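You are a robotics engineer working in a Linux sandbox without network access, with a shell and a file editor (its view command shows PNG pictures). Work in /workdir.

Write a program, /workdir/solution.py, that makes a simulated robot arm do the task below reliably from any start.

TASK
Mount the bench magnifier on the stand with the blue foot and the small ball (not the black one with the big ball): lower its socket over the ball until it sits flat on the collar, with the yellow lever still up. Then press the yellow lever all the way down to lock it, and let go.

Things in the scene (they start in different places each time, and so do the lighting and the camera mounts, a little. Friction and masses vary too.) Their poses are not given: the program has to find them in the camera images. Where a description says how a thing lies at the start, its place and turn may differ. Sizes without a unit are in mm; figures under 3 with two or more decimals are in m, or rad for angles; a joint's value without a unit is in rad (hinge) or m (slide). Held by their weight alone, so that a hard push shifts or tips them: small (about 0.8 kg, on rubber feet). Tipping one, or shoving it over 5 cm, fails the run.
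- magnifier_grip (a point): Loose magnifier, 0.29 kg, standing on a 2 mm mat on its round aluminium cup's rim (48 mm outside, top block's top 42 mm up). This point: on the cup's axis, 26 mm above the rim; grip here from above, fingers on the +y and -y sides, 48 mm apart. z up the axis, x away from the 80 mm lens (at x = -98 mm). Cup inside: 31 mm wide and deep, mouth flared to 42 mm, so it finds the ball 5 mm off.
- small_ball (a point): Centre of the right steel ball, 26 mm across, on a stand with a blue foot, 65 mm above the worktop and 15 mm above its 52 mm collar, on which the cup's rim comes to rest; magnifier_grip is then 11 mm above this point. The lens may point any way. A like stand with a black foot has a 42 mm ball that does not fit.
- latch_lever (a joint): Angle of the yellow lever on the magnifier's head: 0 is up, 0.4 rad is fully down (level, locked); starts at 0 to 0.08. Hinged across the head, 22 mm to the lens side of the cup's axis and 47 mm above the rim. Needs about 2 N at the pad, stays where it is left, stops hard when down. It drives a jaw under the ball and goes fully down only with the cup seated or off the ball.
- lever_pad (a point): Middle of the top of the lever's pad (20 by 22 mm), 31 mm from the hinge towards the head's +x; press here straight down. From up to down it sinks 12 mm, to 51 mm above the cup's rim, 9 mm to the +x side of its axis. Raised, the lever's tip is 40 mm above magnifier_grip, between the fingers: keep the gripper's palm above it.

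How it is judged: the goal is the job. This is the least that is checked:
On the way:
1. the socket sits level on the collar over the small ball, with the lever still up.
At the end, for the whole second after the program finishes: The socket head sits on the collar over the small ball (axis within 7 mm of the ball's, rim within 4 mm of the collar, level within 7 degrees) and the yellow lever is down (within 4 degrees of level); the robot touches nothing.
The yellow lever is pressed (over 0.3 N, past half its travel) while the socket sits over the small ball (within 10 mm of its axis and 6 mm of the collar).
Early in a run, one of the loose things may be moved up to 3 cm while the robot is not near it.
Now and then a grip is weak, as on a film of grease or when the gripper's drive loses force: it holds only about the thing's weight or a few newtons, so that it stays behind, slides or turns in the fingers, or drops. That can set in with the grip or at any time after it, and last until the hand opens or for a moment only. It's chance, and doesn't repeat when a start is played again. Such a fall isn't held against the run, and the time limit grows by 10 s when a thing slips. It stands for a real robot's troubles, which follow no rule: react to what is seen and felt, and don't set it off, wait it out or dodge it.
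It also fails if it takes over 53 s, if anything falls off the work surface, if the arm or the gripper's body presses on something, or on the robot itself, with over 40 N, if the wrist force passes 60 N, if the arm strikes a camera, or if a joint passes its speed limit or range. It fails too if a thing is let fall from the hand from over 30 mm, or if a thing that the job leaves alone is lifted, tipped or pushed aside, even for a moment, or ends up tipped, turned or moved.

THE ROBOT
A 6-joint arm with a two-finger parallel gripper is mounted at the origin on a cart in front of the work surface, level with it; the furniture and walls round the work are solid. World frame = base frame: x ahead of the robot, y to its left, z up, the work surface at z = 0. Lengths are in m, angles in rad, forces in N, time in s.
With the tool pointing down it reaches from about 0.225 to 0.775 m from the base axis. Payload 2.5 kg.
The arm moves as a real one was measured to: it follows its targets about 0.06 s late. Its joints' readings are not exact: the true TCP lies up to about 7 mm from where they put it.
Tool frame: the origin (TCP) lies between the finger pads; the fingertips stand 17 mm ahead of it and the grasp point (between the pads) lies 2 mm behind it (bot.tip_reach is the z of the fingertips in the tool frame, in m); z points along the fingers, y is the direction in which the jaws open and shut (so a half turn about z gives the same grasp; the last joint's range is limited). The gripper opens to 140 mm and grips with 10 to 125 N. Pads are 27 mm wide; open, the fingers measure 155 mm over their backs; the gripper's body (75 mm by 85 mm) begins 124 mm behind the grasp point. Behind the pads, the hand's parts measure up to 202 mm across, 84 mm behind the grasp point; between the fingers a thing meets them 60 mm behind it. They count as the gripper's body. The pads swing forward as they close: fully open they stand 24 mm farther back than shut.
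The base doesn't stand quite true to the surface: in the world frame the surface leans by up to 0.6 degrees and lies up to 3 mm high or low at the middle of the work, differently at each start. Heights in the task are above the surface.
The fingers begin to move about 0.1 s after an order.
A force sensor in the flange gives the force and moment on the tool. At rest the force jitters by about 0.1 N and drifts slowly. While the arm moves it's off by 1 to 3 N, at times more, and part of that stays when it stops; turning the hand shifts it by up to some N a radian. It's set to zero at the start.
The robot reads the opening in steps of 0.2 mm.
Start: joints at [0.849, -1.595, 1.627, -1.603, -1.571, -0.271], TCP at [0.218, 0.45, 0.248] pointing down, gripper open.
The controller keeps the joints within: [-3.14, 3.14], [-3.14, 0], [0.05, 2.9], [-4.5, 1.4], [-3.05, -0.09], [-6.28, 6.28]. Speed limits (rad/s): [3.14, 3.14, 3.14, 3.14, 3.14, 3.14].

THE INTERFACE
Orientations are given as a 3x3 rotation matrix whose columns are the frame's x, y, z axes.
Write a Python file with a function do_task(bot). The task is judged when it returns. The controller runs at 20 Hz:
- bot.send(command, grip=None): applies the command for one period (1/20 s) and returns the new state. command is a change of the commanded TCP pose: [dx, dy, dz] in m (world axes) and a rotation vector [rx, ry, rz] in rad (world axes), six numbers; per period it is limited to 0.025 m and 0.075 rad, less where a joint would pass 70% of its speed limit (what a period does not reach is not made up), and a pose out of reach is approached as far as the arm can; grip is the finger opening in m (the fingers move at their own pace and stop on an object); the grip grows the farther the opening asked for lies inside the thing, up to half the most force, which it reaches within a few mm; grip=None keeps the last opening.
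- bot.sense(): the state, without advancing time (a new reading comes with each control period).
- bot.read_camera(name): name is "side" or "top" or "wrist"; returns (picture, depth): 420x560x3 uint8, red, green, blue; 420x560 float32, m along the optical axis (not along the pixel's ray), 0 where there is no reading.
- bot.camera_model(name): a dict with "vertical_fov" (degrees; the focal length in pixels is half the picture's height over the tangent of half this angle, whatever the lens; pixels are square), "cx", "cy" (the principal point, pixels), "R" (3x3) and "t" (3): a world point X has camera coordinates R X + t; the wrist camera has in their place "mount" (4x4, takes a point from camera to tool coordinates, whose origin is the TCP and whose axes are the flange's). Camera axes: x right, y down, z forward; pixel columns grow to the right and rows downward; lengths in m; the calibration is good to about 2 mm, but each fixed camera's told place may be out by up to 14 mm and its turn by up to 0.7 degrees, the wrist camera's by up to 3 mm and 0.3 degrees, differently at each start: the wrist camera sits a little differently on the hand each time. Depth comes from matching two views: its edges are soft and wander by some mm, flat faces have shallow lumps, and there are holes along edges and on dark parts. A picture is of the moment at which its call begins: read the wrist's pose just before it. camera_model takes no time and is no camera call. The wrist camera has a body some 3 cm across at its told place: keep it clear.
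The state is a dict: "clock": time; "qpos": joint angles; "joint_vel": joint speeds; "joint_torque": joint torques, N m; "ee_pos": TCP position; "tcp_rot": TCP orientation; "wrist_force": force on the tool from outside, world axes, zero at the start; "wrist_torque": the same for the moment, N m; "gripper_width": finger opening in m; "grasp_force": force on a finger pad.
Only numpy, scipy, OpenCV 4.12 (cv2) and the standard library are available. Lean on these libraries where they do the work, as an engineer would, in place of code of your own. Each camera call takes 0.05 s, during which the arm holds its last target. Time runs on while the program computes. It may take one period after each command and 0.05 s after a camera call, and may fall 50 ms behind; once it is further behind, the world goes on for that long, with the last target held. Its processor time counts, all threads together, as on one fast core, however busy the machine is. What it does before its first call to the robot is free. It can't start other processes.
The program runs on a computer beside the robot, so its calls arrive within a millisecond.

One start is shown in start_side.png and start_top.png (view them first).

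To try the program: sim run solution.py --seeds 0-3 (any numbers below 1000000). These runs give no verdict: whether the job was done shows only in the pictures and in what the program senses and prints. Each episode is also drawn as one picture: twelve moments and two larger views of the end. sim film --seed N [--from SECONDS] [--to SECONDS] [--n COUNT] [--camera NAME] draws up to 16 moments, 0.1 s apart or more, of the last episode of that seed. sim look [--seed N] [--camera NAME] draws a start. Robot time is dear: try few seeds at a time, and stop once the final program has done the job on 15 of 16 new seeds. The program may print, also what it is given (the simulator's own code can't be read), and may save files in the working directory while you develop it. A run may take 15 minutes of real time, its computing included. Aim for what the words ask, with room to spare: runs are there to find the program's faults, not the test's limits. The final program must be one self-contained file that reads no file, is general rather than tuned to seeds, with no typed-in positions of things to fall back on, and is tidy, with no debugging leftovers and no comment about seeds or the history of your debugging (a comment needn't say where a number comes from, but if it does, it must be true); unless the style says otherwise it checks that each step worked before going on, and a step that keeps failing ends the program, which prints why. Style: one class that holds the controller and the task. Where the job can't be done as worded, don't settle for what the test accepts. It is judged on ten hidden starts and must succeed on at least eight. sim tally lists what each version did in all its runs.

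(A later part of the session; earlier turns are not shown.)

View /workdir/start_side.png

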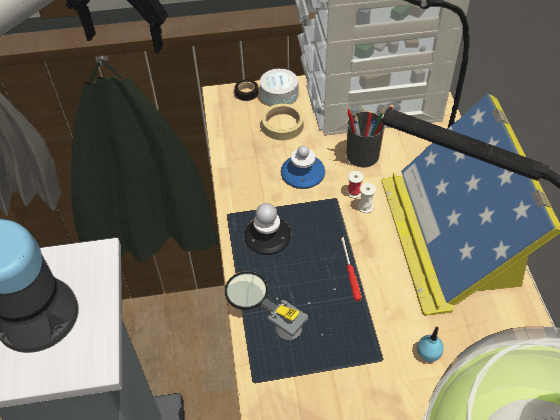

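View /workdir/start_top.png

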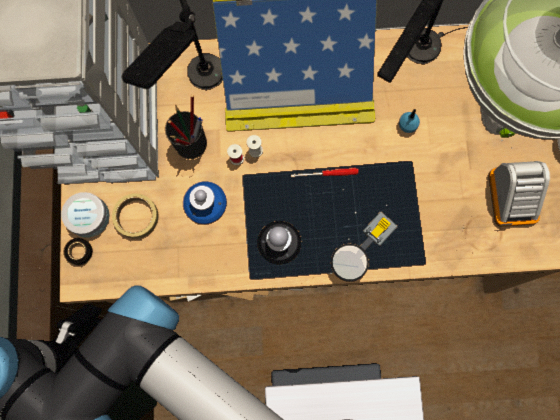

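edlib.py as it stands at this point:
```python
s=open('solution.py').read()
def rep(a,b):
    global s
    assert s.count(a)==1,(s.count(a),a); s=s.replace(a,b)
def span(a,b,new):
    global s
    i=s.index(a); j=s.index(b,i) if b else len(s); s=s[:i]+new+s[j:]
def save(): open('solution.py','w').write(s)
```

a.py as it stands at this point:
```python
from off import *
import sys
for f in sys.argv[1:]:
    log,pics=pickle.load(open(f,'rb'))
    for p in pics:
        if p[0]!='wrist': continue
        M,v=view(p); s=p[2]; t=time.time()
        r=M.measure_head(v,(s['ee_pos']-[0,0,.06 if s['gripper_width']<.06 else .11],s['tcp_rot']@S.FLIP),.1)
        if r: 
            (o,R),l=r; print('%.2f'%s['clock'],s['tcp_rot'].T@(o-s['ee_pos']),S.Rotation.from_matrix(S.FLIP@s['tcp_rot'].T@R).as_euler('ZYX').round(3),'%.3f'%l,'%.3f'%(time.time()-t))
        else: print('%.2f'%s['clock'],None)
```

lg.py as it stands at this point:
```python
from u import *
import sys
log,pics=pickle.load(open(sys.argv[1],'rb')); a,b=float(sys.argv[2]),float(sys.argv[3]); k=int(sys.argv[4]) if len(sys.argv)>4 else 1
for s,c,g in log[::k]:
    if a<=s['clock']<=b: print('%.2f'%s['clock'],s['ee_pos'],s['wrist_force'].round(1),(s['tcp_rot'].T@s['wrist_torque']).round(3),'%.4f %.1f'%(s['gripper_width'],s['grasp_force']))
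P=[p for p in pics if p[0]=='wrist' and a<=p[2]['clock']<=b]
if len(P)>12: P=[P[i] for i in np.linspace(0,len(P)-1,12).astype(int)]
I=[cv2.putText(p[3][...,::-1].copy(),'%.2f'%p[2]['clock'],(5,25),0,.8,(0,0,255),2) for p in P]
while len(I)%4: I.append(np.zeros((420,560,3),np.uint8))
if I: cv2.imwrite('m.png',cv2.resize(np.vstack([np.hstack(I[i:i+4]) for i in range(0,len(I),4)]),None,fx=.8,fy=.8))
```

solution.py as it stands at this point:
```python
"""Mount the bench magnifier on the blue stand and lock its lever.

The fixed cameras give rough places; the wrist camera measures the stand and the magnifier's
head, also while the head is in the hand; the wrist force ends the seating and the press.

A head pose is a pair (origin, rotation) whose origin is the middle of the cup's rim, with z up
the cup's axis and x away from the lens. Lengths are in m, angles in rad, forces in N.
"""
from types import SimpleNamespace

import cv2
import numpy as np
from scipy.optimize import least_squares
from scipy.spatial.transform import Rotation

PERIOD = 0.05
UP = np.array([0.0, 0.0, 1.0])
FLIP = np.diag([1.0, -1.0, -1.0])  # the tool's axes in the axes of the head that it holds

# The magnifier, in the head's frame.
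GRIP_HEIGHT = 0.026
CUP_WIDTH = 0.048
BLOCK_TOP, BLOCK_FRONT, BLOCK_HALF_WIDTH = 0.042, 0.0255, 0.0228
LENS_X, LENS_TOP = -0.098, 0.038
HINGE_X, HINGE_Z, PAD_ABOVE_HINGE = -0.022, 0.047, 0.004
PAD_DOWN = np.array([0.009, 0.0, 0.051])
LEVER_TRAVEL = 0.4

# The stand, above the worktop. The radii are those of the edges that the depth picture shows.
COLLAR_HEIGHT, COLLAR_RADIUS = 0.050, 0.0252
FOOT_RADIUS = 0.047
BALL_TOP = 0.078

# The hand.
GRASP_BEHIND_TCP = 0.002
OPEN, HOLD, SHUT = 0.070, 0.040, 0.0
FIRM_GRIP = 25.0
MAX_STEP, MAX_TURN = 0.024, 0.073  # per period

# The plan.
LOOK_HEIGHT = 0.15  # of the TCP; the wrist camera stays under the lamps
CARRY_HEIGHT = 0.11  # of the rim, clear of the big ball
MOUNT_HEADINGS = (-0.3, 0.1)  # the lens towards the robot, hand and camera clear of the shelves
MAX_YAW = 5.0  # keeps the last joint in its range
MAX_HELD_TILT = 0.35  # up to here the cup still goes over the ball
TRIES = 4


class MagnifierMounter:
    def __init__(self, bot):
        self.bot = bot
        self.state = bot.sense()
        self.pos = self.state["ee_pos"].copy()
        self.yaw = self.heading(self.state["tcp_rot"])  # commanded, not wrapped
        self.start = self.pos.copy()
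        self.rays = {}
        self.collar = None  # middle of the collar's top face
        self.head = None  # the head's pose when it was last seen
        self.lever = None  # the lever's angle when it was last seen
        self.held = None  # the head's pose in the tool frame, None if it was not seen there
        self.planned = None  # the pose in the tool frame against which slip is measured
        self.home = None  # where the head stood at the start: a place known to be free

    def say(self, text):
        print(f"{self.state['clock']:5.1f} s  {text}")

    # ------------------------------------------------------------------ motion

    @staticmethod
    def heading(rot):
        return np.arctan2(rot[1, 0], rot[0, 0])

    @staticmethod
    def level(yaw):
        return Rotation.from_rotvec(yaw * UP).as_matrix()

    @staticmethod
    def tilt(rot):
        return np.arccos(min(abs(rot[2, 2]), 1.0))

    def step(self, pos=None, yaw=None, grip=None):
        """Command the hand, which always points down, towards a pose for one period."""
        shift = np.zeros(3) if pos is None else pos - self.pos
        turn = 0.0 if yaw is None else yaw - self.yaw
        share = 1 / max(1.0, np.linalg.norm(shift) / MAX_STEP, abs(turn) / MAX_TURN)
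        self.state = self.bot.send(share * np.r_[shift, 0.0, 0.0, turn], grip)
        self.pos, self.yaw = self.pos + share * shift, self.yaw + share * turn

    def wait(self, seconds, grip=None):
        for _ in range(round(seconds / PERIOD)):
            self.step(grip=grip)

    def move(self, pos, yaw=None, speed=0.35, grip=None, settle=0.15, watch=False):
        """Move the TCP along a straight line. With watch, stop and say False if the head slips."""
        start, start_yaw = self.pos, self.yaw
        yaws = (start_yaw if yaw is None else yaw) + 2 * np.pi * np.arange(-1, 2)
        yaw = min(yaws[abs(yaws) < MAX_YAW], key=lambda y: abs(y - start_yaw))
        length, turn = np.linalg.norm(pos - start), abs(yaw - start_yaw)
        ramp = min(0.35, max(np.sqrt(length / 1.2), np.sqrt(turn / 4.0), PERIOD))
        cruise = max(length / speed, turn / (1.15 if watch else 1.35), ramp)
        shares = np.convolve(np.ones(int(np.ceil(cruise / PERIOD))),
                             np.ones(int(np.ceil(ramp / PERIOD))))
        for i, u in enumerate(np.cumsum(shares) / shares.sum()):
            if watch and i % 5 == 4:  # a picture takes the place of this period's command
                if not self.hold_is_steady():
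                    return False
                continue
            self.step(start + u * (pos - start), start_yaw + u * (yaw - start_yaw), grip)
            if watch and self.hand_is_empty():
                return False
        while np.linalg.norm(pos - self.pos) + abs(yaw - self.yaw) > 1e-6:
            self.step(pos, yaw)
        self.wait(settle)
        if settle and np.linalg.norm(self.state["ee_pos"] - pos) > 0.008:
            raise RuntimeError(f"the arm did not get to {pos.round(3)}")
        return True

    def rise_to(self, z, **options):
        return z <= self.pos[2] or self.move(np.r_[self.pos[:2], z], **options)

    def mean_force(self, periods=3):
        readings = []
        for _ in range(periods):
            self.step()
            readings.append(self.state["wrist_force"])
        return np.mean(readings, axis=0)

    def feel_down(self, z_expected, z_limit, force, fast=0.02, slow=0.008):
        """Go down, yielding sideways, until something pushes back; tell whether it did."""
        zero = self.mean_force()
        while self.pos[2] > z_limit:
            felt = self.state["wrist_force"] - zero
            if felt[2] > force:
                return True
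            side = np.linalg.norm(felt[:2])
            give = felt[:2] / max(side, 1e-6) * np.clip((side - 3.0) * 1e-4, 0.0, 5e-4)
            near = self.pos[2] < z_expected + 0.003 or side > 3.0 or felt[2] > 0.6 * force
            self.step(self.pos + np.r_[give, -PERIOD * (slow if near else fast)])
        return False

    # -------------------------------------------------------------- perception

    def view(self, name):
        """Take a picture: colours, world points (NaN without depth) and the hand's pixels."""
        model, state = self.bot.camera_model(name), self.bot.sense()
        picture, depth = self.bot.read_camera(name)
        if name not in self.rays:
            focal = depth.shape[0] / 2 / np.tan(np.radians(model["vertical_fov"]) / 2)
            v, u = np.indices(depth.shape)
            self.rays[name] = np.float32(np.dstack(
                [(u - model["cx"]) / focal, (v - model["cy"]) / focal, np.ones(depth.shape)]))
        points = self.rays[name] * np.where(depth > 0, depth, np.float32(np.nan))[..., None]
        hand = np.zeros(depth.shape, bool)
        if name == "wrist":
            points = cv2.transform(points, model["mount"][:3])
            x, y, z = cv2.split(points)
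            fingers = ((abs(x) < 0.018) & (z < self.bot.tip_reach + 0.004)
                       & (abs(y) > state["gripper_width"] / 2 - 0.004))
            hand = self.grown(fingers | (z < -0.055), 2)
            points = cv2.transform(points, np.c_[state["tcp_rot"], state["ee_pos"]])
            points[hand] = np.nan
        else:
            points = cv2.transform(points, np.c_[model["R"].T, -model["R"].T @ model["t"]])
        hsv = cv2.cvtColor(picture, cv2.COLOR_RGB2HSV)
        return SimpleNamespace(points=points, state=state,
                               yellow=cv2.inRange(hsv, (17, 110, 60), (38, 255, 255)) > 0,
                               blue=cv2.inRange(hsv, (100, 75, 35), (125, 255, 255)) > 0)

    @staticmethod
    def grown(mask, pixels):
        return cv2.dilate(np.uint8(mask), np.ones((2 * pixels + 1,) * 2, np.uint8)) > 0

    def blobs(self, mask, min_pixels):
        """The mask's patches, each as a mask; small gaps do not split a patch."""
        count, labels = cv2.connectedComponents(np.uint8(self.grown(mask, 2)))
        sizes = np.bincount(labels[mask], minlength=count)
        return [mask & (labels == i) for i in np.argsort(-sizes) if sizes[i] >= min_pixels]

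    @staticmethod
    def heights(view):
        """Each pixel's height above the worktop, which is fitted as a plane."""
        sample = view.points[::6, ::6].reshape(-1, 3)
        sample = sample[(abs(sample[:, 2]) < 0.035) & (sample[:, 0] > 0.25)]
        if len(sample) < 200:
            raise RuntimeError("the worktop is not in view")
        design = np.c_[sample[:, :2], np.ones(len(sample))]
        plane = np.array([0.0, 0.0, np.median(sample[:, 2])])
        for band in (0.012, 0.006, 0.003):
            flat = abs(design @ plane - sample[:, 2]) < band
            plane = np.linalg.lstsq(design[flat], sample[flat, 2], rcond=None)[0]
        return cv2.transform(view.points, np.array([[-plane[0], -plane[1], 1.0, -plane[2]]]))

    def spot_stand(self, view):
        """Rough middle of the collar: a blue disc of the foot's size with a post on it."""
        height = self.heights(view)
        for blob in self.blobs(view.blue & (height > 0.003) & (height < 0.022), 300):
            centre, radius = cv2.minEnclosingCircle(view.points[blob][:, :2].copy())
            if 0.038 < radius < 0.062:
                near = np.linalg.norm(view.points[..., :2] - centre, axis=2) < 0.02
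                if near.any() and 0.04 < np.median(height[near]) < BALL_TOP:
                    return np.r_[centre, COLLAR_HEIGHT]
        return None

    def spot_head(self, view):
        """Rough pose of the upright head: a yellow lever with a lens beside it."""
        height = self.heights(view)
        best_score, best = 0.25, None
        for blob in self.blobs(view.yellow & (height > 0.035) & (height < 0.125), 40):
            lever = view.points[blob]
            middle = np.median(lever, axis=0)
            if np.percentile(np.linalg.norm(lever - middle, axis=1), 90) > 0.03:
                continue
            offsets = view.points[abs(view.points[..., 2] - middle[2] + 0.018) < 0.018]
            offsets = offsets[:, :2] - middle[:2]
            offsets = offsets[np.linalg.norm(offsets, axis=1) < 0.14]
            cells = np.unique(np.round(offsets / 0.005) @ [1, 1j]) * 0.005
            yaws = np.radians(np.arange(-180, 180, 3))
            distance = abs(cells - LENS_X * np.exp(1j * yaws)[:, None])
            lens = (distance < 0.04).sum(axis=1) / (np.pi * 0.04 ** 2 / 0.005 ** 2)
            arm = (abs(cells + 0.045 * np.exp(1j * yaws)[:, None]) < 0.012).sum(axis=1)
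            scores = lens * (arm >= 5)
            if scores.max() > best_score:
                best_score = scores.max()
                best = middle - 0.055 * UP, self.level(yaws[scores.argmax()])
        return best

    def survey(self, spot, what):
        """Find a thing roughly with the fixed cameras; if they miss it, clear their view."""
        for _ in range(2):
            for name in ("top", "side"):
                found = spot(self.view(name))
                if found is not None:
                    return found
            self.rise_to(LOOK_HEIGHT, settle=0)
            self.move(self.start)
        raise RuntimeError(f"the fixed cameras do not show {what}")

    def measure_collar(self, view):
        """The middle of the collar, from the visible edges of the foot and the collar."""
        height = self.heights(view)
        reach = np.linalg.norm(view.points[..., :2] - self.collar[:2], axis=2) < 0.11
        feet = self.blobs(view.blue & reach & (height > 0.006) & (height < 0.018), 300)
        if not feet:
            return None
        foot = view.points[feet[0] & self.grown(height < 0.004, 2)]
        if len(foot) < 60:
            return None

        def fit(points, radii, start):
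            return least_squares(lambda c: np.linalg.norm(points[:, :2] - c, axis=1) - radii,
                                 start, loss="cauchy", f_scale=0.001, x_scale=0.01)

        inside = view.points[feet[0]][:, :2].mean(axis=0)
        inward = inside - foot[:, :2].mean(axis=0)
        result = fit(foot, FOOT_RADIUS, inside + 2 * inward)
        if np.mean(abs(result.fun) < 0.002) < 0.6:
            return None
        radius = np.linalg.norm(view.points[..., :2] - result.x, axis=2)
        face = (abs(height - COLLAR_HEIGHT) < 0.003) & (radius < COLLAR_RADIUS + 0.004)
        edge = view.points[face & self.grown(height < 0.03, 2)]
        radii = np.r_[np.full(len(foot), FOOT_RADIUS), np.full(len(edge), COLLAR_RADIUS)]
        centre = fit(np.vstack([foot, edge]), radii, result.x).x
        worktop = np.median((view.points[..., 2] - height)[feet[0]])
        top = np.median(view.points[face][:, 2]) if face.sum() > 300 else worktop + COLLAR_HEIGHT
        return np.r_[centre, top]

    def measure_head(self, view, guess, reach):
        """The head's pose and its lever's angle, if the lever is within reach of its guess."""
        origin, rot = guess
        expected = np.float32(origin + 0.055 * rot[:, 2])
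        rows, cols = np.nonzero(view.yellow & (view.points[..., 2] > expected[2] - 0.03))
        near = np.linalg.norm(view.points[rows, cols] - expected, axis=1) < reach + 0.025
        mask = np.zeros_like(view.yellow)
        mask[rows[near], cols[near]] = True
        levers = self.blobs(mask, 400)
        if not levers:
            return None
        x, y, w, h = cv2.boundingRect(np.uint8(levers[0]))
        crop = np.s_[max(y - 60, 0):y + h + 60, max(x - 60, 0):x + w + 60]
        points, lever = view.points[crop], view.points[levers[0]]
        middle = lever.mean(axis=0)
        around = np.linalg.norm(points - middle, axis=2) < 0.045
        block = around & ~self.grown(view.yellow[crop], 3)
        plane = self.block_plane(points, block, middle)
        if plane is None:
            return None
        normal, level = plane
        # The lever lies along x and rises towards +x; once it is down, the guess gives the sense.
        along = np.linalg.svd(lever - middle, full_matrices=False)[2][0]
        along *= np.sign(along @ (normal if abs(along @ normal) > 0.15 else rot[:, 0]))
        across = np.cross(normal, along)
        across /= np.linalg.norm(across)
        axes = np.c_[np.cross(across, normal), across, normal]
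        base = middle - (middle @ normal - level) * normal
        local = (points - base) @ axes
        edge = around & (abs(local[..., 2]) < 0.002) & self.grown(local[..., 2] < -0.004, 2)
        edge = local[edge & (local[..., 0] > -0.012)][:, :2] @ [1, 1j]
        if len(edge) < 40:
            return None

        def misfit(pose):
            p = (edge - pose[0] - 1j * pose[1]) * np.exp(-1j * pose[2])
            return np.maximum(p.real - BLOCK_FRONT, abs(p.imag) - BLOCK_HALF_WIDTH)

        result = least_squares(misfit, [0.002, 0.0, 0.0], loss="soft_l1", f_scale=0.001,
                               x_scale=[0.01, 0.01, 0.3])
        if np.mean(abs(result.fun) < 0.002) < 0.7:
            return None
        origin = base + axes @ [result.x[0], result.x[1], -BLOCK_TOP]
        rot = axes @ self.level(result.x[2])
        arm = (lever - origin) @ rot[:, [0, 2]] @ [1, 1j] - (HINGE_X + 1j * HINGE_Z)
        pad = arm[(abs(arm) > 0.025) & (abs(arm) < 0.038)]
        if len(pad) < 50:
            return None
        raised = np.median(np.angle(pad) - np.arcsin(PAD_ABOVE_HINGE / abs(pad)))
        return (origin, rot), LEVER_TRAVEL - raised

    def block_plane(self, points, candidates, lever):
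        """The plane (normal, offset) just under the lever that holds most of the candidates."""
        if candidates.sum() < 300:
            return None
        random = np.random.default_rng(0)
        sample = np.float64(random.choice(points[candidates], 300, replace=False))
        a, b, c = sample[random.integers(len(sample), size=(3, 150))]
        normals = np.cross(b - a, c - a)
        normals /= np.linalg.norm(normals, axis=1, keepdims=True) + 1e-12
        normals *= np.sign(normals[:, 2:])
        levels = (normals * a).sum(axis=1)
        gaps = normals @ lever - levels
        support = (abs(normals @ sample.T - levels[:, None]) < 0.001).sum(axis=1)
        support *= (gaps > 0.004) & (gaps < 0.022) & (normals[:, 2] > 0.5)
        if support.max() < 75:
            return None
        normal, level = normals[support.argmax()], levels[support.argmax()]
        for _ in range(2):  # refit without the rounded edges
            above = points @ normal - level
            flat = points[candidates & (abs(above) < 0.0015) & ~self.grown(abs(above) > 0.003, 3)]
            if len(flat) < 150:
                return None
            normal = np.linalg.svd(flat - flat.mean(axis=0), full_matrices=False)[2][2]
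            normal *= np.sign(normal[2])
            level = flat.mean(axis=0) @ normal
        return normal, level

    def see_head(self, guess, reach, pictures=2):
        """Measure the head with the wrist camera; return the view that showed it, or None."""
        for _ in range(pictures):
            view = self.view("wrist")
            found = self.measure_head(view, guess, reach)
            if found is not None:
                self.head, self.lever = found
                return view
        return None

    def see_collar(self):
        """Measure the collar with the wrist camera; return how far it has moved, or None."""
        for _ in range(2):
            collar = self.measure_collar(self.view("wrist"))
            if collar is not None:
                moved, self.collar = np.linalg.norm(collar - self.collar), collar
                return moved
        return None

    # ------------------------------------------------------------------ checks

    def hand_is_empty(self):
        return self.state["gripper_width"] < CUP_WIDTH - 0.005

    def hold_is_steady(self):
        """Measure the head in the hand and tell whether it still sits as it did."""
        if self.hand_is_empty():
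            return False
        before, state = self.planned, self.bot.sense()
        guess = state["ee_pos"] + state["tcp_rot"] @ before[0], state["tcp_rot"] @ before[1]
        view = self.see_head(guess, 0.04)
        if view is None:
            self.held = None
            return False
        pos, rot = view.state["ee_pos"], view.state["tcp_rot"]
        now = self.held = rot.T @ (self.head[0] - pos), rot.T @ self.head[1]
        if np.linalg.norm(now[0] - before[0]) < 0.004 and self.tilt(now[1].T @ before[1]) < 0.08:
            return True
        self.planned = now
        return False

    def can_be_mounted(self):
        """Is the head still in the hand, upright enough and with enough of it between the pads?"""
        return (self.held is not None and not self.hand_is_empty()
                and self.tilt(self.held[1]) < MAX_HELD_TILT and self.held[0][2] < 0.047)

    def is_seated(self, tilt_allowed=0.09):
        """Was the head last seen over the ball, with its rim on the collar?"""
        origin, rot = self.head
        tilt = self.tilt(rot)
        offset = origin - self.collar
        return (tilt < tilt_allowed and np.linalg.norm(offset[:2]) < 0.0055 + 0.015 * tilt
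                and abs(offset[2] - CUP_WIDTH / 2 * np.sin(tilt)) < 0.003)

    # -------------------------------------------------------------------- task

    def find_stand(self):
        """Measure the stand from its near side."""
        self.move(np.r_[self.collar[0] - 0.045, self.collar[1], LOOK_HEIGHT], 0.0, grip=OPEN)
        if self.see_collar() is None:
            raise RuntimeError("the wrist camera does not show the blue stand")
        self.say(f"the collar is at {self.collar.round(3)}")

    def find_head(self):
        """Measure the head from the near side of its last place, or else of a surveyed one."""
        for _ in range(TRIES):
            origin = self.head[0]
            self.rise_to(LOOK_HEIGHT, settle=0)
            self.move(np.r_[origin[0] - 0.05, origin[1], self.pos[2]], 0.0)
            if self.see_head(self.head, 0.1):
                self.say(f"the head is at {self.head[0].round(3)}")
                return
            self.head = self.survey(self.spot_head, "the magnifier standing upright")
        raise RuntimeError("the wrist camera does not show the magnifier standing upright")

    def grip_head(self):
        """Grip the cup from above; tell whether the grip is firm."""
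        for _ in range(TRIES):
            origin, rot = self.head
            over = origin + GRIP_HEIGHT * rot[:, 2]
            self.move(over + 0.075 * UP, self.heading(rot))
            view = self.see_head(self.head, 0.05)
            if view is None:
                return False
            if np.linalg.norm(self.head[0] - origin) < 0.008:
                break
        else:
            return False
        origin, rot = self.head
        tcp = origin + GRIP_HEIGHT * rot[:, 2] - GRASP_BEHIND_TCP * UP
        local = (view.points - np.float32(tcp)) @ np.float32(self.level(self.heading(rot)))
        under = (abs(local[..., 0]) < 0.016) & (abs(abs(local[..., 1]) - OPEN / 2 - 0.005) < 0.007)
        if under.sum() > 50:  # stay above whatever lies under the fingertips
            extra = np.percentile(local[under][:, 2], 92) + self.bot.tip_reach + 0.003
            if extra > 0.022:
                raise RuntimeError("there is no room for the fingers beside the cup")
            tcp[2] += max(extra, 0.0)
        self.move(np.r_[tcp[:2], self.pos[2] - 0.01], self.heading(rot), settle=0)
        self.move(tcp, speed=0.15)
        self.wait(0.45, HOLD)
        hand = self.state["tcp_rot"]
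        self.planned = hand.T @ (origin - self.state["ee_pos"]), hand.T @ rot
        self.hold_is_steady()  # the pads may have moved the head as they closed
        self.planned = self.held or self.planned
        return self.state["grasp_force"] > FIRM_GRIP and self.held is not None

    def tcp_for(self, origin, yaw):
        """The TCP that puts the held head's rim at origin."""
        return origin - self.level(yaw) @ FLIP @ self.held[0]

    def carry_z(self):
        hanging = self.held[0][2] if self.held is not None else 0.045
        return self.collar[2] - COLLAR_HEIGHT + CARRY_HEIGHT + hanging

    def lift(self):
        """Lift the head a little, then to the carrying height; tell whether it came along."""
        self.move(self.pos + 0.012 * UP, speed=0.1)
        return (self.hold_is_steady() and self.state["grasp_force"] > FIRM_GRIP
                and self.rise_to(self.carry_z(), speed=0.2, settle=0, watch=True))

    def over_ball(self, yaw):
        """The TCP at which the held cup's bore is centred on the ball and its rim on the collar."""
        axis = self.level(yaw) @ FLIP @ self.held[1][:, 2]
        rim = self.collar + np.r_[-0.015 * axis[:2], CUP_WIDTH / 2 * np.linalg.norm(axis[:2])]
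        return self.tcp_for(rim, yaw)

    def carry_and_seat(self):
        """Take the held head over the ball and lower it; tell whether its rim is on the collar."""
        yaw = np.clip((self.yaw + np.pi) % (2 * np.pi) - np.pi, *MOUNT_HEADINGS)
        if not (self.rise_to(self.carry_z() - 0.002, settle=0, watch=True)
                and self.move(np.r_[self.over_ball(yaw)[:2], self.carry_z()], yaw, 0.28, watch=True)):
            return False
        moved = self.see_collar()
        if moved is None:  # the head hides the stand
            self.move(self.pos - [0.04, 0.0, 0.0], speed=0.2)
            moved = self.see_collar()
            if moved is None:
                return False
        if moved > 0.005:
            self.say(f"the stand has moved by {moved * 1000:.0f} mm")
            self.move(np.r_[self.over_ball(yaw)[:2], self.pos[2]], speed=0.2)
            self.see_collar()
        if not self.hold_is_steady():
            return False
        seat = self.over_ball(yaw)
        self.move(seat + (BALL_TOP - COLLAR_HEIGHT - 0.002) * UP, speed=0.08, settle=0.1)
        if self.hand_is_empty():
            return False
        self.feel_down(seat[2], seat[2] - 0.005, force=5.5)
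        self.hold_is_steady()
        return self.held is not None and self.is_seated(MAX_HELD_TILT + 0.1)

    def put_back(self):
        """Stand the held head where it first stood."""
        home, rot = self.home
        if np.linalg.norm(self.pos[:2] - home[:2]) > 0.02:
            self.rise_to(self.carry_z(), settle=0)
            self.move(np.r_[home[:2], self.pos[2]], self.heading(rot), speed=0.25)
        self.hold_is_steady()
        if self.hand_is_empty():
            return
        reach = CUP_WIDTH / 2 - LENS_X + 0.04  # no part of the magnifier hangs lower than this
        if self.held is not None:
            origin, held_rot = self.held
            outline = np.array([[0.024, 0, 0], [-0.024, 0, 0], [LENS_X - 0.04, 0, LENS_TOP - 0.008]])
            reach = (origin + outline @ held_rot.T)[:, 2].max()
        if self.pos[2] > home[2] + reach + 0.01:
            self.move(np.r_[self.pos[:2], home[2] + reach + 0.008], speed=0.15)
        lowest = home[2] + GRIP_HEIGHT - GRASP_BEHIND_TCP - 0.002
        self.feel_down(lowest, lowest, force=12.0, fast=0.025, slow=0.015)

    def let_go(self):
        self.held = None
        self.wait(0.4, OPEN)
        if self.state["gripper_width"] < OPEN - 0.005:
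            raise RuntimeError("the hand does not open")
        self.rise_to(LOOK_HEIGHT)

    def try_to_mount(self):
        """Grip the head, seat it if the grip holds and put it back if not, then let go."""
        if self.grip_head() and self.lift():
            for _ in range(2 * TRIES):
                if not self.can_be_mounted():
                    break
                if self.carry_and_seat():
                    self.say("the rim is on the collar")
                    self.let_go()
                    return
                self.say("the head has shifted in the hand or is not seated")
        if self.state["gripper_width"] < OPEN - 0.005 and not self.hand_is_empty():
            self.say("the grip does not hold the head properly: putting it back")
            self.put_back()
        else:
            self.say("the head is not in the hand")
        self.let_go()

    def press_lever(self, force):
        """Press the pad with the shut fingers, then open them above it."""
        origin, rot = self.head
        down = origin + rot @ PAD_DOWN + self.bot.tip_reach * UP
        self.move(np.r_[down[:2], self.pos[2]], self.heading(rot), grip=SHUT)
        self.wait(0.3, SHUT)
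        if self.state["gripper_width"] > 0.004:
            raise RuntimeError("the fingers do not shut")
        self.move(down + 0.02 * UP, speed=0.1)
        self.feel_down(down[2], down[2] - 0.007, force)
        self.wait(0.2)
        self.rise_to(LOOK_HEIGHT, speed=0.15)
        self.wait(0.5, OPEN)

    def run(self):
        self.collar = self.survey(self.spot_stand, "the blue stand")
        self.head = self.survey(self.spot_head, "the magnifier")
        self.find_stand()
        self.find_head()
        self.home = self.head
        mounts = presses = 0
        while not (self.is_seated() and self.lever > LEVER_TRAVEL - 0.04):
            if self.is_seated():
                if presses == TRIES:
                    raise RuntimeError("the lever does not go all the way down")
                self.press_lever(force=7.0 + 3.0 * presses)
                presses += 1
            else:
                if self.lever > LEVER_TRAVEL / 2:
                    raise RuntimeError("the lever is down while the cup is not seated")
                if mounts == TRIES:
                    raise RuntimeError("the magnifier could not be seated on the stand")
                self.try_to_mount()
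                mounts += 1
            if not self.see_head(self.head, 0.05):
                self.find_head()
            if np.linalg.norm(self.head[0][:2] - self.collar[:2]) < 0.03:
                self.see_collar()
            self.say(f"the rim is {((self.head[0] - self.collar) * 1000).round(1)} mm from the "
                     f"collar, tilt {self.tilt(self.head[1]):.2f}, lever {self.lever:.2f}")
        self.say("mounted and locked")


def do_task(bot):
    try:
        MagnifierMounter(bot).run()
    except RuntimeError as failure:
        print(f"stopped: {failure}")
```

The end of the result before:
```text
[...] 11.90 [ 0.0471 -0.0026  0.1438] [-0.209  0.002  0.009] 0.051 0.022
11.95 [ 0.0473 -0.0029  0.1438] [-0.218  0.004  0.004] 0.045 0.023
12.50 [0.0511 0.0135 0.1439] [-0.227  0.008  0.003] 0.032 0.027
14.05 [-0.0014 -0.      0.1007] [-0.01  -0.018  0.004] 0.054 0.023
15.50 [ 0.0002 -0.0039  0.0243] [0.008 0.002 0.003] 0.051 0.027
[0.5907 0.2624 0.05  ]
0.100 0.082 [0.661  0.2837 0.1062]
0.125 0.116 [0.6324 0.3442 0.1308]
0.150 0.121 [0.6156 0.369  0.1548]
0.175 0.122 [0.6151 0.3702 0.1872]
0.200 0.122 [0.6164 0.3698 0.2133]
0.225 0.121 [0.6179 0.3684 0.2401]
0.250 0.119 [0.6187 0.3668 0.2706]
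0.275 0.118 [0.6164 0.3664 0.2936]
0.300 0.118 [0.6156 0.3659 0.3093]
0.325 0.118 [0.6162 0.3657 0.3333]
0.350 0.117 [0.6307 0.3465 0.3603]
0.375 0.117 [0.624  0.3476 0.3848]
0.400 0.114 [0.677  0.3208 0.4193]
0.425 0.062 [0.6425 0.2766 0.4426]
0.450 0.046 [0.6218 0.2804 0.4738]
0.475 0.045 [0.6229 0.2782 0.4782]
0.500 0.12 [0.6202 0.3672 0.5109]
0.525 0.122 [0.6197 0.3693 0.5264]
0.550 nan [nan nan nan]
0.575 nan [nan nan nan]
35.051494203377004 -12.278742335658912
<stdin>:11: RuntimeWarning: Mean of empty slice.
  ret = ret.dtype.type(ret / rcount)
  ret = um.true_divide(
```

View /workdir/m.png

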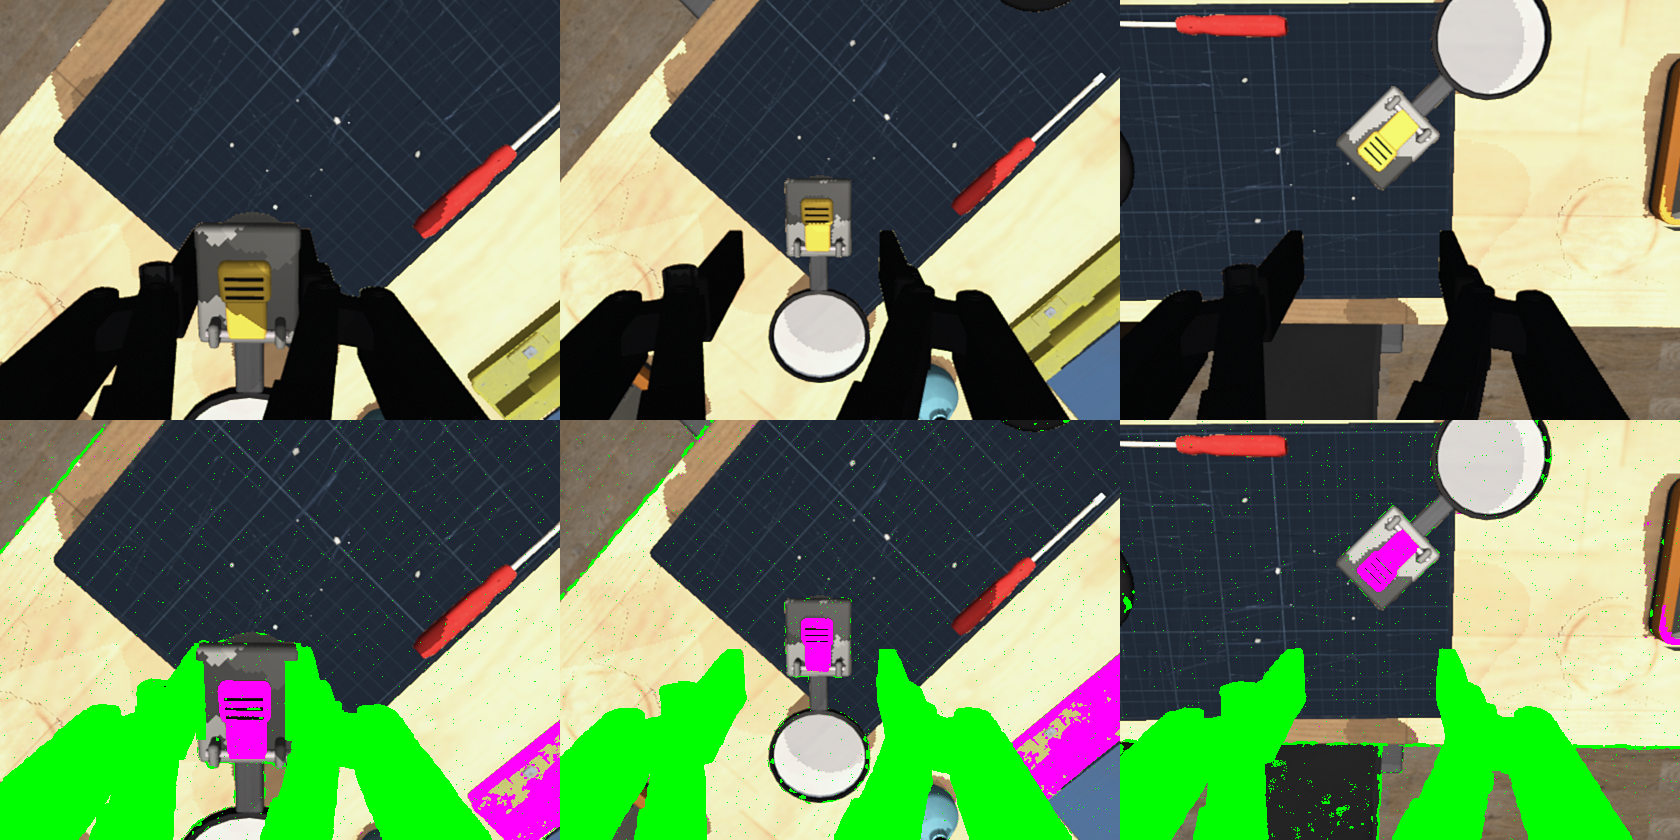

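```bash
cd /workdir; python3 - <<'E'
from edlib import *
rep('''MOUNT_HEADINGS = (-0.3, 0.1)  # the lens towards the robot, hand and camera clear of the shelves
''','''MOUNT_YAW = 0.0  # the lens towards the robot, hand and camera clear of the shelves
WRIST_REACH, WRIST_HEIGHT = 0.55, 0.37  # further out the hand leans back, away from the lamps
''')
span("    def step(self","    def wait",'''    def hand(self, pos, yaw):
        """The hand's orientation at a place: pointing down, leaning back if it is far out."""
        lean = np.clip((pos[0] - WRIST_REACH) / WRIST_HEIGHT, 0.0, 0.15)
        return Rotation.from_rotvec([0.0, -lean, 0.0]).as_matrix() @ self.level(yaw) @ FLIP

    def step(self, pos=None, yaw=None, grip=None):
        """Command the hand towards a place and a yaw for one period."""
        shift = np.zeros(3) if pos is None else pos - self.pos
        turn = 0.0 if yaw is None else yaw - self.yaw
        share = 1 / max(1.0, np.linalg.norm(shift) / MAX_STEP,
                        np.hypot(turn, shift[0] / WRIST_HEIGHT) / MAX_TURN)
        pos, yaw = self.pos + share * shift, self.yaw + share * turn
        rotation = Rotation.from_matrix(self.hand(pos, yaw) @ self.hand(self.pos, self.yaw).T)
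        self.state = self.bot.send(np.r_[pos - self.pos, rotation.as_rotvec()], grip)
        self.pos, self.yaw = pos, yaw

''')
span("        for i, u in enumerate(np.cumsum","        while np.linalg.norm(pos - self.pos)",'''        progress = np.cumsum(shares) / shares.sum()
        pictures = np.arange(5, len(progress) - 1, 6) if watch else np.zeros(0, int)
        # A picture takes a period's place; the commands on either side share its travel.
        progress[pictures - 1] = (progress[pictures - 1] + progress[pictures]) / 2
        for i, u in enumerate(progress):
            if i not in pictures:
                self.step(start + u * (pos - start), start_yaw + u * (yaw - start_yaw), grip)
            elif not self.hold_is_steady(slide=0.01, turn=0.2):
                return False
            if watch and self.hand_is_empty():
                return False
''')
rep("        return z <= self.pos[2] or self.move(np.r_[self.pos[:2], z], **options)","        if z > self.pos[2] + 0.001:\n            self.move(np.r_[self.pos[:2], z], **options)")
span("    def measure_head","        x, y, w, h =",'''    def find_lever(self, view, place, reach):
        """The mask of a yellow patch of the lever's size, well above the worktop, near a place."""
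        rows, cols = np.nonzero(view.yellow & (view.points[..., 2] > 0.036))
        near = np.linalg.norm(view.points[rows, cols, :2] - place[:2], axis=1) < reach + 0.05
        mask = np.zeros_like(view.yellow)
        mask[rows[near], cols[near]] = True
        for blob in self.blobs(mask, 400):
            _, width, length = np.sqrt(12 * abs(np.linalg.eigvalsh(np.cov(view.points[blob].T))))
            if 0.033 < length < 0.058 and 0.014 < width < 0.028:
                return blob
        return None

    def measure_head(self, view, guess, reach):
        """The head's pose and its lever's angle, if the head is within reach of its guess."""
        origin, rot = guess
        blob = self.find_lever(view, origin, reach)
        if blob is None:
            return None
''')
rep("np.uint8(levers[0])","np.uint8(blob)")
rep("view.points[levers[0]]","view.points[blob]")
span("        def misfit","        arm = (lever",'''        def misfit(pose):  # the block's front and sides, centred on the lever
            p = edge * np.exp(-1j * pose[1]) - pose[0]
            return np.maximum(p.real - BLOCK_FRONT, abs(p.imag) - BLOCK_HALF_WIDTH)

        result = least_squares(misfit, [0.002, 0.0], loss="soft_l1", f_scale=0.001,
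                               x_scale=[0.01, 0.3])
        if np.mean(abs(result.fun) < 0.002) < 0.7:
            return None
        rot = axes @ self.level(result.x[1])
        origin = base + rot @ [result.x[0], 0.0, -BLOCK_TOP]
''')
rep("if len(edge) < 40:","if len(edge) < 30:")
rep("if len(flat) < 150:","if len(flat) < 100:")
span("    def hold_is_steady","    def can_be",'''    def see_held(self):
        """Measure the head's pose in the hand; tell whether it is there to be seen."""
        state = self.bot.sense()
        guess = state["ee_pos"], state["tcp_rot"] @ FLIP
        view = None if self.hand_is_empty() else self.see_head(guess, 0.03)
        self.held = None
        if view is not None:
            pos, rot = view.state["ee_pos"], view.state["tcp_rot"]
            self.held = rot.T @ (self.head[0] - pos), rot.T @ self.head[1]
        return self.held is not None

    def hold_is_steady(self, slide=0.003, turn=0.08):
        """Does the head still sit in the hand as the present motion was planned for?"""
        return (self.see_held() and np.linalg.norm(self.held[0] - self.planned[0]) < slide
                and self.tilt(self.held[1].T @ self.planned[1]) < turn)

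''')
span('        hand = self.state["tcp_rot"]','    def put_back','''        return self.see_held() and self.state["grasp_force"] > FIRM_GRIP

    def carry_z(self):
        hanging = self.held[0][2] if self.held is not None else 0.045
        return self.collar[2] - COLLAR_HEIGHT + CARRY_HEIGHT + hanging

    def lift(self):
        """Lift the head a little, then to the carrying height; tell whether it came along."""
        self.planned = self.held
        for z in (self.pos[2] + 0.012, self.carry_z()):
            self.rise_to(z, speed=0.2, settle=0.1)
            if not self.hold_is_steady() or self.state["grasp_force"] < FIRM_GRIP:
                return False
        return True

    def seat_tcp(self):
        """The TCP at which the held cup's bore is centred on the ball and its rim on the collar."""
        hand = self.hand(self.collar, MOUNT_YAW)
        slant = (hand @ self.held[1])[:2, 2]
        rim = self.collar + np.r_[-BALL_HEIGHT * slant, CUP_WIDTH / 2 * np.linalg.norm(slant)]
        return rim - hand @ self.held[0]

    def carry(self):
        """Take the held head over the ball, wherever that is now; tell whether it got there."""
        for _ in range(TRIES):
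            self.planned = self.held
            self.rise_to(self.carry_z(), settle=0)
            over = np.r_[self.seat_tcp()[:2], self.pos[2]]
            if not self.move(over, MOUNT_YAW, speed=0.28, watch=True):
                return False
            moved = self.see_collar()
            if moved is None:  # the head hides the stand
                self.move(self.pos - [0.04, 0.0, 0.0], speed=0.2)
                self.see_collar()
            elif moved < 0.005:
                return self.see_held() and self.can_be_mounted()
            self.say("the stand is not where it was")
        return False

    def seat(self):
        """Lower the cup over the ball; tell whether its rim is on the collar."""
        seat = self.seat_tcp()
        self.move(seat + (BALL_HEIGHT + BALL_RADIUS - 0.002) * UP, speed=0.08, settle=0.1)
        if not (self.see_held() and self.can_be_mounted()):
            return False
        seat = self.seat_tcp()
        self.feel_down(seat[2], seat[2] - 0.005, force=5.5)
        return self.see_held() and self.is_seated(MAX_HELD_TILT + 0.15)

''')
rep("BALL_TOP = 0.078\n","BALL_HEIGHT, BALL_RADIUS = 0.015, 0.013  # the centre's height is above the collar\n")
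rep("np.median(height[near]) < BALL_TOP","np.median(height[near]) < 0.08")
rep("0.0055 + 0.015 * tilt","0.0055 + BALL_HEIGHT * tilt")
rep('''        self.hold_is_steady()
        if self.hand_is_empty():
            return
''','''        self.see_held()
        if self.hand_is_empty():
            return
''')
rep('''                if self.carry_and_seat():''','''                if self.carry() and self.seat():''')
rep('''        self.held = None
        self.wait(0.4, OPEN)''','''        self.held = None
        self.head = np.r_[self.pos[:2], self.head[0][2]], self.level(self.yaw)
        self.wait(0.4, OPEN)''')
rep('''        self.head = np.r_[self.pos[:2], self.head[0][2]], self.level(self.yaw)''','''        self.head = self.pos - GRIP_HEIGHT * UP, self.level(self.yaw)''')
rep("self.see_head(self.head, 0.05):\n                self.find_head()","self.see_head(self.head, 0.1):\n                self.find_head()")
save()
E
python3 a.py d/r215910868.pk d/r216026783.pk; python3 lg.py d/r215983897.pk 0 0; python3 - <<'E'
import pickle
log,pics=pickle.load(open('/workdir/d/r215983897.pk','rb'))
for s,c,g in log[160::12]: print('%.2f'%s['clock'],s['ee_pos'].round(4),s['joint_torque'].round(1))
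E
```

```text
1.55 None
3.36 [0.0716 0.0146 0.1465] [ 2.343 -0.003 -0.003] 0.094 0.028
5.61 [0.0073 0.0013 0.1011] [-0.004 -0.02  -0.007] 0.073 0.020
7.16 [0.0011 0.0017 0.0247] [-0.003 -0.028 -0.006] 0.067 0.023
7.61 [0.0009 0.0017 0.0247] [ 0.006 -0.024 -0.005] 0.066 0.024
7.86 [-0.0001  0.0019  0.0243] [ 0.001  0.001 -0.009] 0.072 0.024
8.11 [0.0009 0.0017 0.0246] [-0.015 -0.024 -0.005] 0.068 0.025
8.16 [0.0006 0.0018 0.0245] [-0.013 -0.016 -0.007] 0.067 0.025
10.81 [-0.0007  0.0014  0.1466] [ 0.01  -0.001 -0.006] 0.072 0.019
10.86 [0.0002 0.0015 0.1469] [-0.004 -0.027 -0.007] 0.076 0.019
13.11 [0.0527 0.0062 0.1468] [ 2.327 -0.033 -0.003] 0.095 0.017
13.16 [0.0533 0.0067 0.1466] [ 2.328 -0.015 -0.005] 0.089 0.022
13.51 [0.0541 0.0045 0.1467] [ 2.322 -0.025 -0.001] 0.092 0.019
15.76 [0.0076 0.0016 0.101 ] [ 0.016 -0.025 -0.012] 0.074 0.019
17.31 [0.0009 0.0018 0.0246] [-0.    -0.027 -0.007] 0.067 0.022
17.71 [0.0009 0.0016 0.0246] [ 0.002 -0.028 -0.003] 0.068 0.022
17.96 [-0.0003  0.0016  0.0242] [-0.001 -0.001 -0.004] 0.072 0.022
18.21 [0.0007 0.0017 0.0245] [-0.005 -0.028 -0.004] 0.070 0.022
18.46 [-0.0003  0.0019  0.0242] [ 0.006 -0.001 -0.008] 0.071 0.021
18.76 [-0.0004  0.0018  0.0242] [-0.01   0.001 -0.006] 0.069 0.020
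19.01 [0.0007 0.0019 0.0245] [-0.006 -0.028 -0.007] 0.070 0.025
19.26 [0.0002 0.0018 0.0244] [-0.008 -0.016 -0.006] 0.068 0.024
19.51 [-0.0003  0.0017  0.0242] [ 0.003 -0.    -0.005] 0.072 0.025
19.76 [-0.0004  0.0019  0.0242] [-0.004  0.001 -0.008] 0.071 0.024
20.01 [0.0005 0.0016 0.0246] [ 0.004 -0.026 -0.004] 0.071 0.023
20.26 [-0.0003  0.0018  0.0242] [-0.012  0.001 -0.006] 0.069 0.019
20.51 [0.0007 0.0018 0.0246] [ 0.009 -0.027 -0.007] 0.071 0.019
20.76 [-0.0003  0.0018  0.0242] [ 0.011  0.002 -0.007] 0.071 0.019
21.01 [0.0008 0.0017 0.0246] [-0.007 -0.028 -0.004] 0.068 0.021
21.06 [0.0005 0.0017 0.0245] [ 0.018 -0.022 -0.006] 0.067 0.020
23.61 [-0.0002  0.0018  0.0242] [ 0.001  0.001 -0.006] 0.072 0.022
24.66 [-0.0004  0.0013  0.0946] [ 0.003 -0.024  0.008] 0.074 0.019
24.71 [0.0002 0.0015 0.0945] [ 0.015 -0.028  0.002] 0.071 0.018
28.31 [-0.0086 -0.0002  0.0943] [ 0.015 -0.022  0.008] 0.399 0.019
28.36 [-0.0091 -0.0002  0.0942] [ 0.004 -0.006  0.009] 0.399 0.015
1.60 None
3.10 [0.0506 0.003  0.144 ] [ 1.344 -0.03   0.008] 0.071 0.014
4.60 [-0.0013  0.0004  0.1007] [ 0.015 -0.013  0.002] 0.059 0.013
6.05 [ 0.0008 -0.0007  0.0248] [-0.003 -0.024 -0.006] 0.048 0.014
6.45 [ 0.0004 -0.001   0.0246] [ 0.01  -0.014 -0.003] 0.051 0.015
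6.70 [ 0.0002 -0.0012  0.0246] [ 0.011 -0.009  0.001] 0.052 0.014
6.95 [ 0.0021 -0.0007  0.0268] [ 0.013 -0.054 -0.009] 0.052 0.015
7.20 [ 0.0028 -0.0007  0.0286] [ 0.004 -0.075 -0.009] 0.051 0.019
7.25 [ 0.0019 -0.0012  0.0282] [ 0.009 -0.05  -0.   ] 0.053 0.015
10.35 [-0.0002 -0.0022  0.1438] [ 0.01  -0.001  0.006] 0.065 0.012
10.40 [ 0.0004 -0.0017  0.1439] [ 0.003 -0.023 -0.   ] 0.069 0.015
11.90 [ 0.0505 -0.001   0.1441] [ 1.36  -0.035 -0.005] 0.080 0.014
11.95 [ 0.0498 -0.0002  0.1438] [ 1.358 -0.005  0.004] 0.070 0.013
12.50 [0.0541 0.0155 0.1441] [ 1.352 -0.023  0.007] 0.063 0.013
14.05 [-0.0014  0.0004  0.1007] [-0.    -0.018  0.003] 0.054 0.014
15.50 [ 0.0002 -0.0013  0.0244] [0.007 0.002 0.003] 0.051 0.017
15.90 [ 0.0003 -0.0013  0.0244] [0.013 0.002 0.003] 0.051 0.015
16.15 [ 0.0011 -0.0007  0.0247] [-0.001 -0.024 -0.006] 0.051 0.020
16.40 [ 0.0011 -0.0007  0.0247] [ 0.008 -0.021 -0.007] 0.053 0.020
16.65 [ 0.0011 -0.0008  0.0247] [ 0.008 -0.023 -0.005] 0.052 0.022
16.95 [ 0.0002 -0.0014  0.0244] [0.014 0.002 0.005] 0.054 0.016
17.20 [ 0.0011 -0.0008  0.0248] [-0.005 -0.027 -0.006] 0.053 0.017
17.45 [ 0.0013 -0.0009  0.0247] [-0.001 -0.026 -0.005] 0.050 0.020
17.70 [ 0.0011 -0.0006  0.0248] [-0.006 -0.025 -0.009] 0.053 0.018
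17.95 [ 0.001  -0.0008  0.0247] [-0.012 -0.022 -0.006] 0.052 0.023
18.20 [ 0.0013 -0.0007  0.0248] [ 0.012 -0.027 -0.009] 0.051 0.022
18.45 [ 0.0001 -0.0013  0.0244] [0.016 0.001 0.002] 0.052 0.016
18.90 [ 0.0003 -0.0012  0.0245] [0.006 0.    0.001] 0.051 0.018
18.95 [ 0.0012 -0.0009  0.0247] [ 0.023 -0.021 -0.006] 0.051 0.016
21.80 [ 0.0003 -0.0012  0.0244] [-0.006 -0.001  0.001] 0.053 0.018
22.85 [ 0.0005 -0.0016  0.0943] [ 0.019 -0.021  0.002] 0.059 0.016
22.90 [ 0.0006 -0.0017  0.0941] [ 0.006 -0.021  0.003] 0.060 0.019
26.35 [-0.0074 -0.0036  0.0939] [-0.014 -0.005  0.006] 0.402 0.015
26.40 [-0.0078 -0.0036  0.0938] [-0.016 -0.001  0.006] 0.404 0.015
8.91 [0.5783 0.2576 0.1398] [ -0.2 -36.9 -26.4  -3.    0.   -0. ]
9.61 [0.5771 0.2562 0.1084] [  0.1 -42.5 -26.6  -2.9   0.    0. ]
10.21 [0.5771 0.2561 0.1007] [ -0.  -40.6 -24.2  -3.    0.    0. ]
10.81 [0.5771 0.2561 0.0887] [ -0.  -40.8 -24.   -3.    0.    0. ]
11.41 [0.5771 0.2561 0.0803] [ -0.  -41.  -23.7  -3.    0.   -0. ]
12.06 [0.5772 0.2561 0.0796] [  0.2 -43.9 -26.4  -2.6   0.    0. ]
12.76 [0.5777 0.2559 0.15  ] [ -3.6 -34.3 -25.7  -2.7  -0.1   0. ]
13.36 [0.5857 0.251  0.15  ] [  5.1 -31.4 -19.5  -2.2  -0.1   0. ]
13.96 [0.5858 0.2513 0.1412] [  4.9 -30.7 -21.5  -1.8  -0.2  -0. ]
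14.56 [0.5859 0.2513 0.129 ] [  2.9 -34.6 -20.8  -1.5   0.3   0. ]
15.16 [0.5856 0.2515 0.122 ] [  0.8 -37.5 -21.6  -2.    0.3  -0. ]
15.76 [0.5847 0.2507 0.1381] [ 12.1 -34.6 -29.3  -4.1  -0.    0. ]
16.36 [0.5857 0.2513 0.1508] [  3.8 -32.1 -22.1  -2.1  -0.1   0. ]
```

```bash
cd /workdir; python3 - <<'E'
from edlib import *
rep("0.55, 0.37  #","0.54, 0.35  #")
rep("0.0, 0.15)\n","0.0, 0.16)\n")
rep('''        block = around & ~self.grown(view.yellow[crop], 3)
''','''        along = np.linalg.svd(lever - middle, full_matrices=False)[2][0]
        block = around & (abs((points - middle) @ along) < 0.024) & ~self.grown(blob[crop], 3)
''')
rep('''        along = np.linalg.svd(lever - middle, full_matrices=False)[2][0]
        along *=''','''        along *=''')
save()
E
python3 a.py d/r215910868.pk | head -14
cat >> hook.py <<'E'
    if r.log:
        L=[l[0] for l in r.log]; q=np.array([l['joint_vel'] for l in L]); t=np.array([l['joint_torque'][0] for l in L]); f=np.array([np.linalg.norm(l['wrist_force']) for l in L])
        m=np.abs(q[:,0])<.004; m=m&np.roll(m,1)&np.roll(m,2)&np.roll(m,-1); i=np.argmax(np.abs(t)*m)
        print('base torque at rest: %.1f at %.1f; max %.1f'%(t[i],L[i]['clock'],np.abs(t).max()))
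E
cat solution.py hook.py > dev.py; sim run dev.py --seeds 9-9; sim run dev.py --seeds 12-14
```

```text
1.55 None
3.36 [0.0716 0.0146 0.1465] [ 2.343 -0.001 -0.003] 0.093 0.020
5.61 [0.0066 0.0012 0.1009] [-0.004 -0.003 -0.005] 0.072 0.016
7.16 [-0.0001  0.0017  0.0243] [ 0.007  0.    -0.007] 0.069 0.024
7.61 [-0.0001  0.0016  0.0243] [ 0.008  0.003 -0.005] 0.066 0.023
7.86 [-0.0001  0.0019  0.0243] [ 0.001  0.002 -0.009] 0.072 0.024
8.11 [0.     0.0017 0.0243] [-0.005  0.001 -0.005] 0.067 0.023
8.16 [-0.0001  0.0017  0.0243] [-0.016  0.002 -0.006] 0.068 0.026
10.81 [-0.0007  0.0013  0.1466] [ 0.01  -0.002 -0.004] 0.072 0.021
10.86 [-0.0008  0.0014  0.1465] [-0.006  0.001 -0.006] 0.076 0.023
13.11 [0.0535 0.0069 0.1466] [ 2.327 -0.005 -0.005] 0.089 0.027
13.16 [0.0536 0.007  0.1465] [ 2.329 -0.002 -0.006] 0.087 0.025
13.51 [0.0549 0.0051 0.1465] [ 2.322  0.001 -0.004] 0.086 0.026
15.76 [0.0066 0.0014 0.1007] [ 0.015 -0.001 -0.008] 0.074 0.024
seed 9: ran (17.75 s, 0.05 s of it while the program computed)
  peaks (forces smoothed over 0.04 s; joint_speed as a share of its limit): {'wrist_N': 9.88, 'joint_speed': 0.42}
  printed:
      1.7 s  the collar is at [0.578 0.255 0.055]
      3.4 s  the head is at [ 0.441 -0.093  0.008]
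     11.5 s  the rim is on the collar
     12.6 s  the rim is [ 0.9 -0.2 -0.2] mm from the collar, tilt 0.01, lever 0.06
     16.3 s  the rim is [-1.5  0.6 -0.3] mm from the collar, tilt 0.01, lever 0.41
     16.3 s  mounted and locked
    /workdir/d/r216312074.pk
    base torque at rest: -2.9 at 5.6; max 28.3
seed 9 drawn, picture: /workdir/pics/film_14_9.png
1 run
seed 12: ran (24.82 s, 0.07 s of it while the program computed)
  peaks (forces smoothed over 0.04 s; joint_speed as a share of its limit): {'wrist_N': 10.48, 'joint_speed': 0.43}
  printed:
      1.6 s  the collar is at [0.565 0.298 0.058]
      3.1 s  the head is at [ 0.499 -0.058  0.01 ]
      7.5 s  the grip does not hold the head properly: putting it back
      9.6 s  the rim is [ -70.1 -355.8  -47.8] mm from the collar, tilt 0.01, lever 0.02
     18.4 s  the rim is on the collar
     19.4 s  the rim is [-0.2 -0.3 -0.1] mm from the collar, tilt 0.01, lever 0.01
     23.4 s  the rim is [-2.1  0.1 -0.2] mm from the collar, tilt 0.01, lever 0.40
     23.4 s  mounted and locked
    /workdir/d/r216445516.pk
    base torque at rest: 1.1 at 22.1; max 13.6
seed 13: ran (19.14 s, 0.14 s of it while the program computed)
  peaks (forces smoothed over 0.04 s; joint_speed as a share of its limit): {'wrist_N': 10.83, 'joint_speed': 0.65}
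  printed:
      1.6 s  the collar is at [0.531 0.263 0.058]
      3.4 s  the head is at [ 0.566 -0.154  0.008]
      9.7 s  the stand is not where it was
     12.7 s  the rim is on the collar
     13.8 s  the rim is [-0.9 -2.1 -0.3] mm from the collar, tilt 0.00, lever 0.03
     17.7 s  the rim is [-1.6 -2.2 -0.3] mm from the collar, tilt 0.00, lever 0.40
     17.7 s  mounted and locked
    /workdir/d/r216419781.pk
    base torque at rest: -0.6 at 13.5; max 28.0
seed 14: ran (18.0 s, 0.3 s of it while the program computed)
  peaks (forces smoothed over 0.04 s; joint_speed as a share of its limit): {'wrist_N': 11.45, 'joint_speed': 0.64}
  printed:
      1.7 s  the collar is at [0.543 0.277 0.056]
      3.1 s  the head is at [0.45  0.007 0.007]
      8.7 s  the stand is not where it was
     11.8 s  the rim is on the collar
     12.8 s  the rim is [-0.5 -0.1 -0.3] mm from the collar, tilt 0.01, lever 0.06
     16.6 s  the rim is [-1.9 -0.2 -0.3] mm from the collar, tilt 0.01, lever 0.40
     16.6 s  mounted and locked
    /workdir/d/r216410020.pk
    base torque at rest: 0.9 at 14.7; max 24.1
seed 12 drawn, picture: /workdir/pics/film_17_12.png
seed 13 drawn, picture: /workdir/pics/film_17_13.png
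seed 14 drawn, picture: /workdir/pics/film_17_14.png
3 run
```

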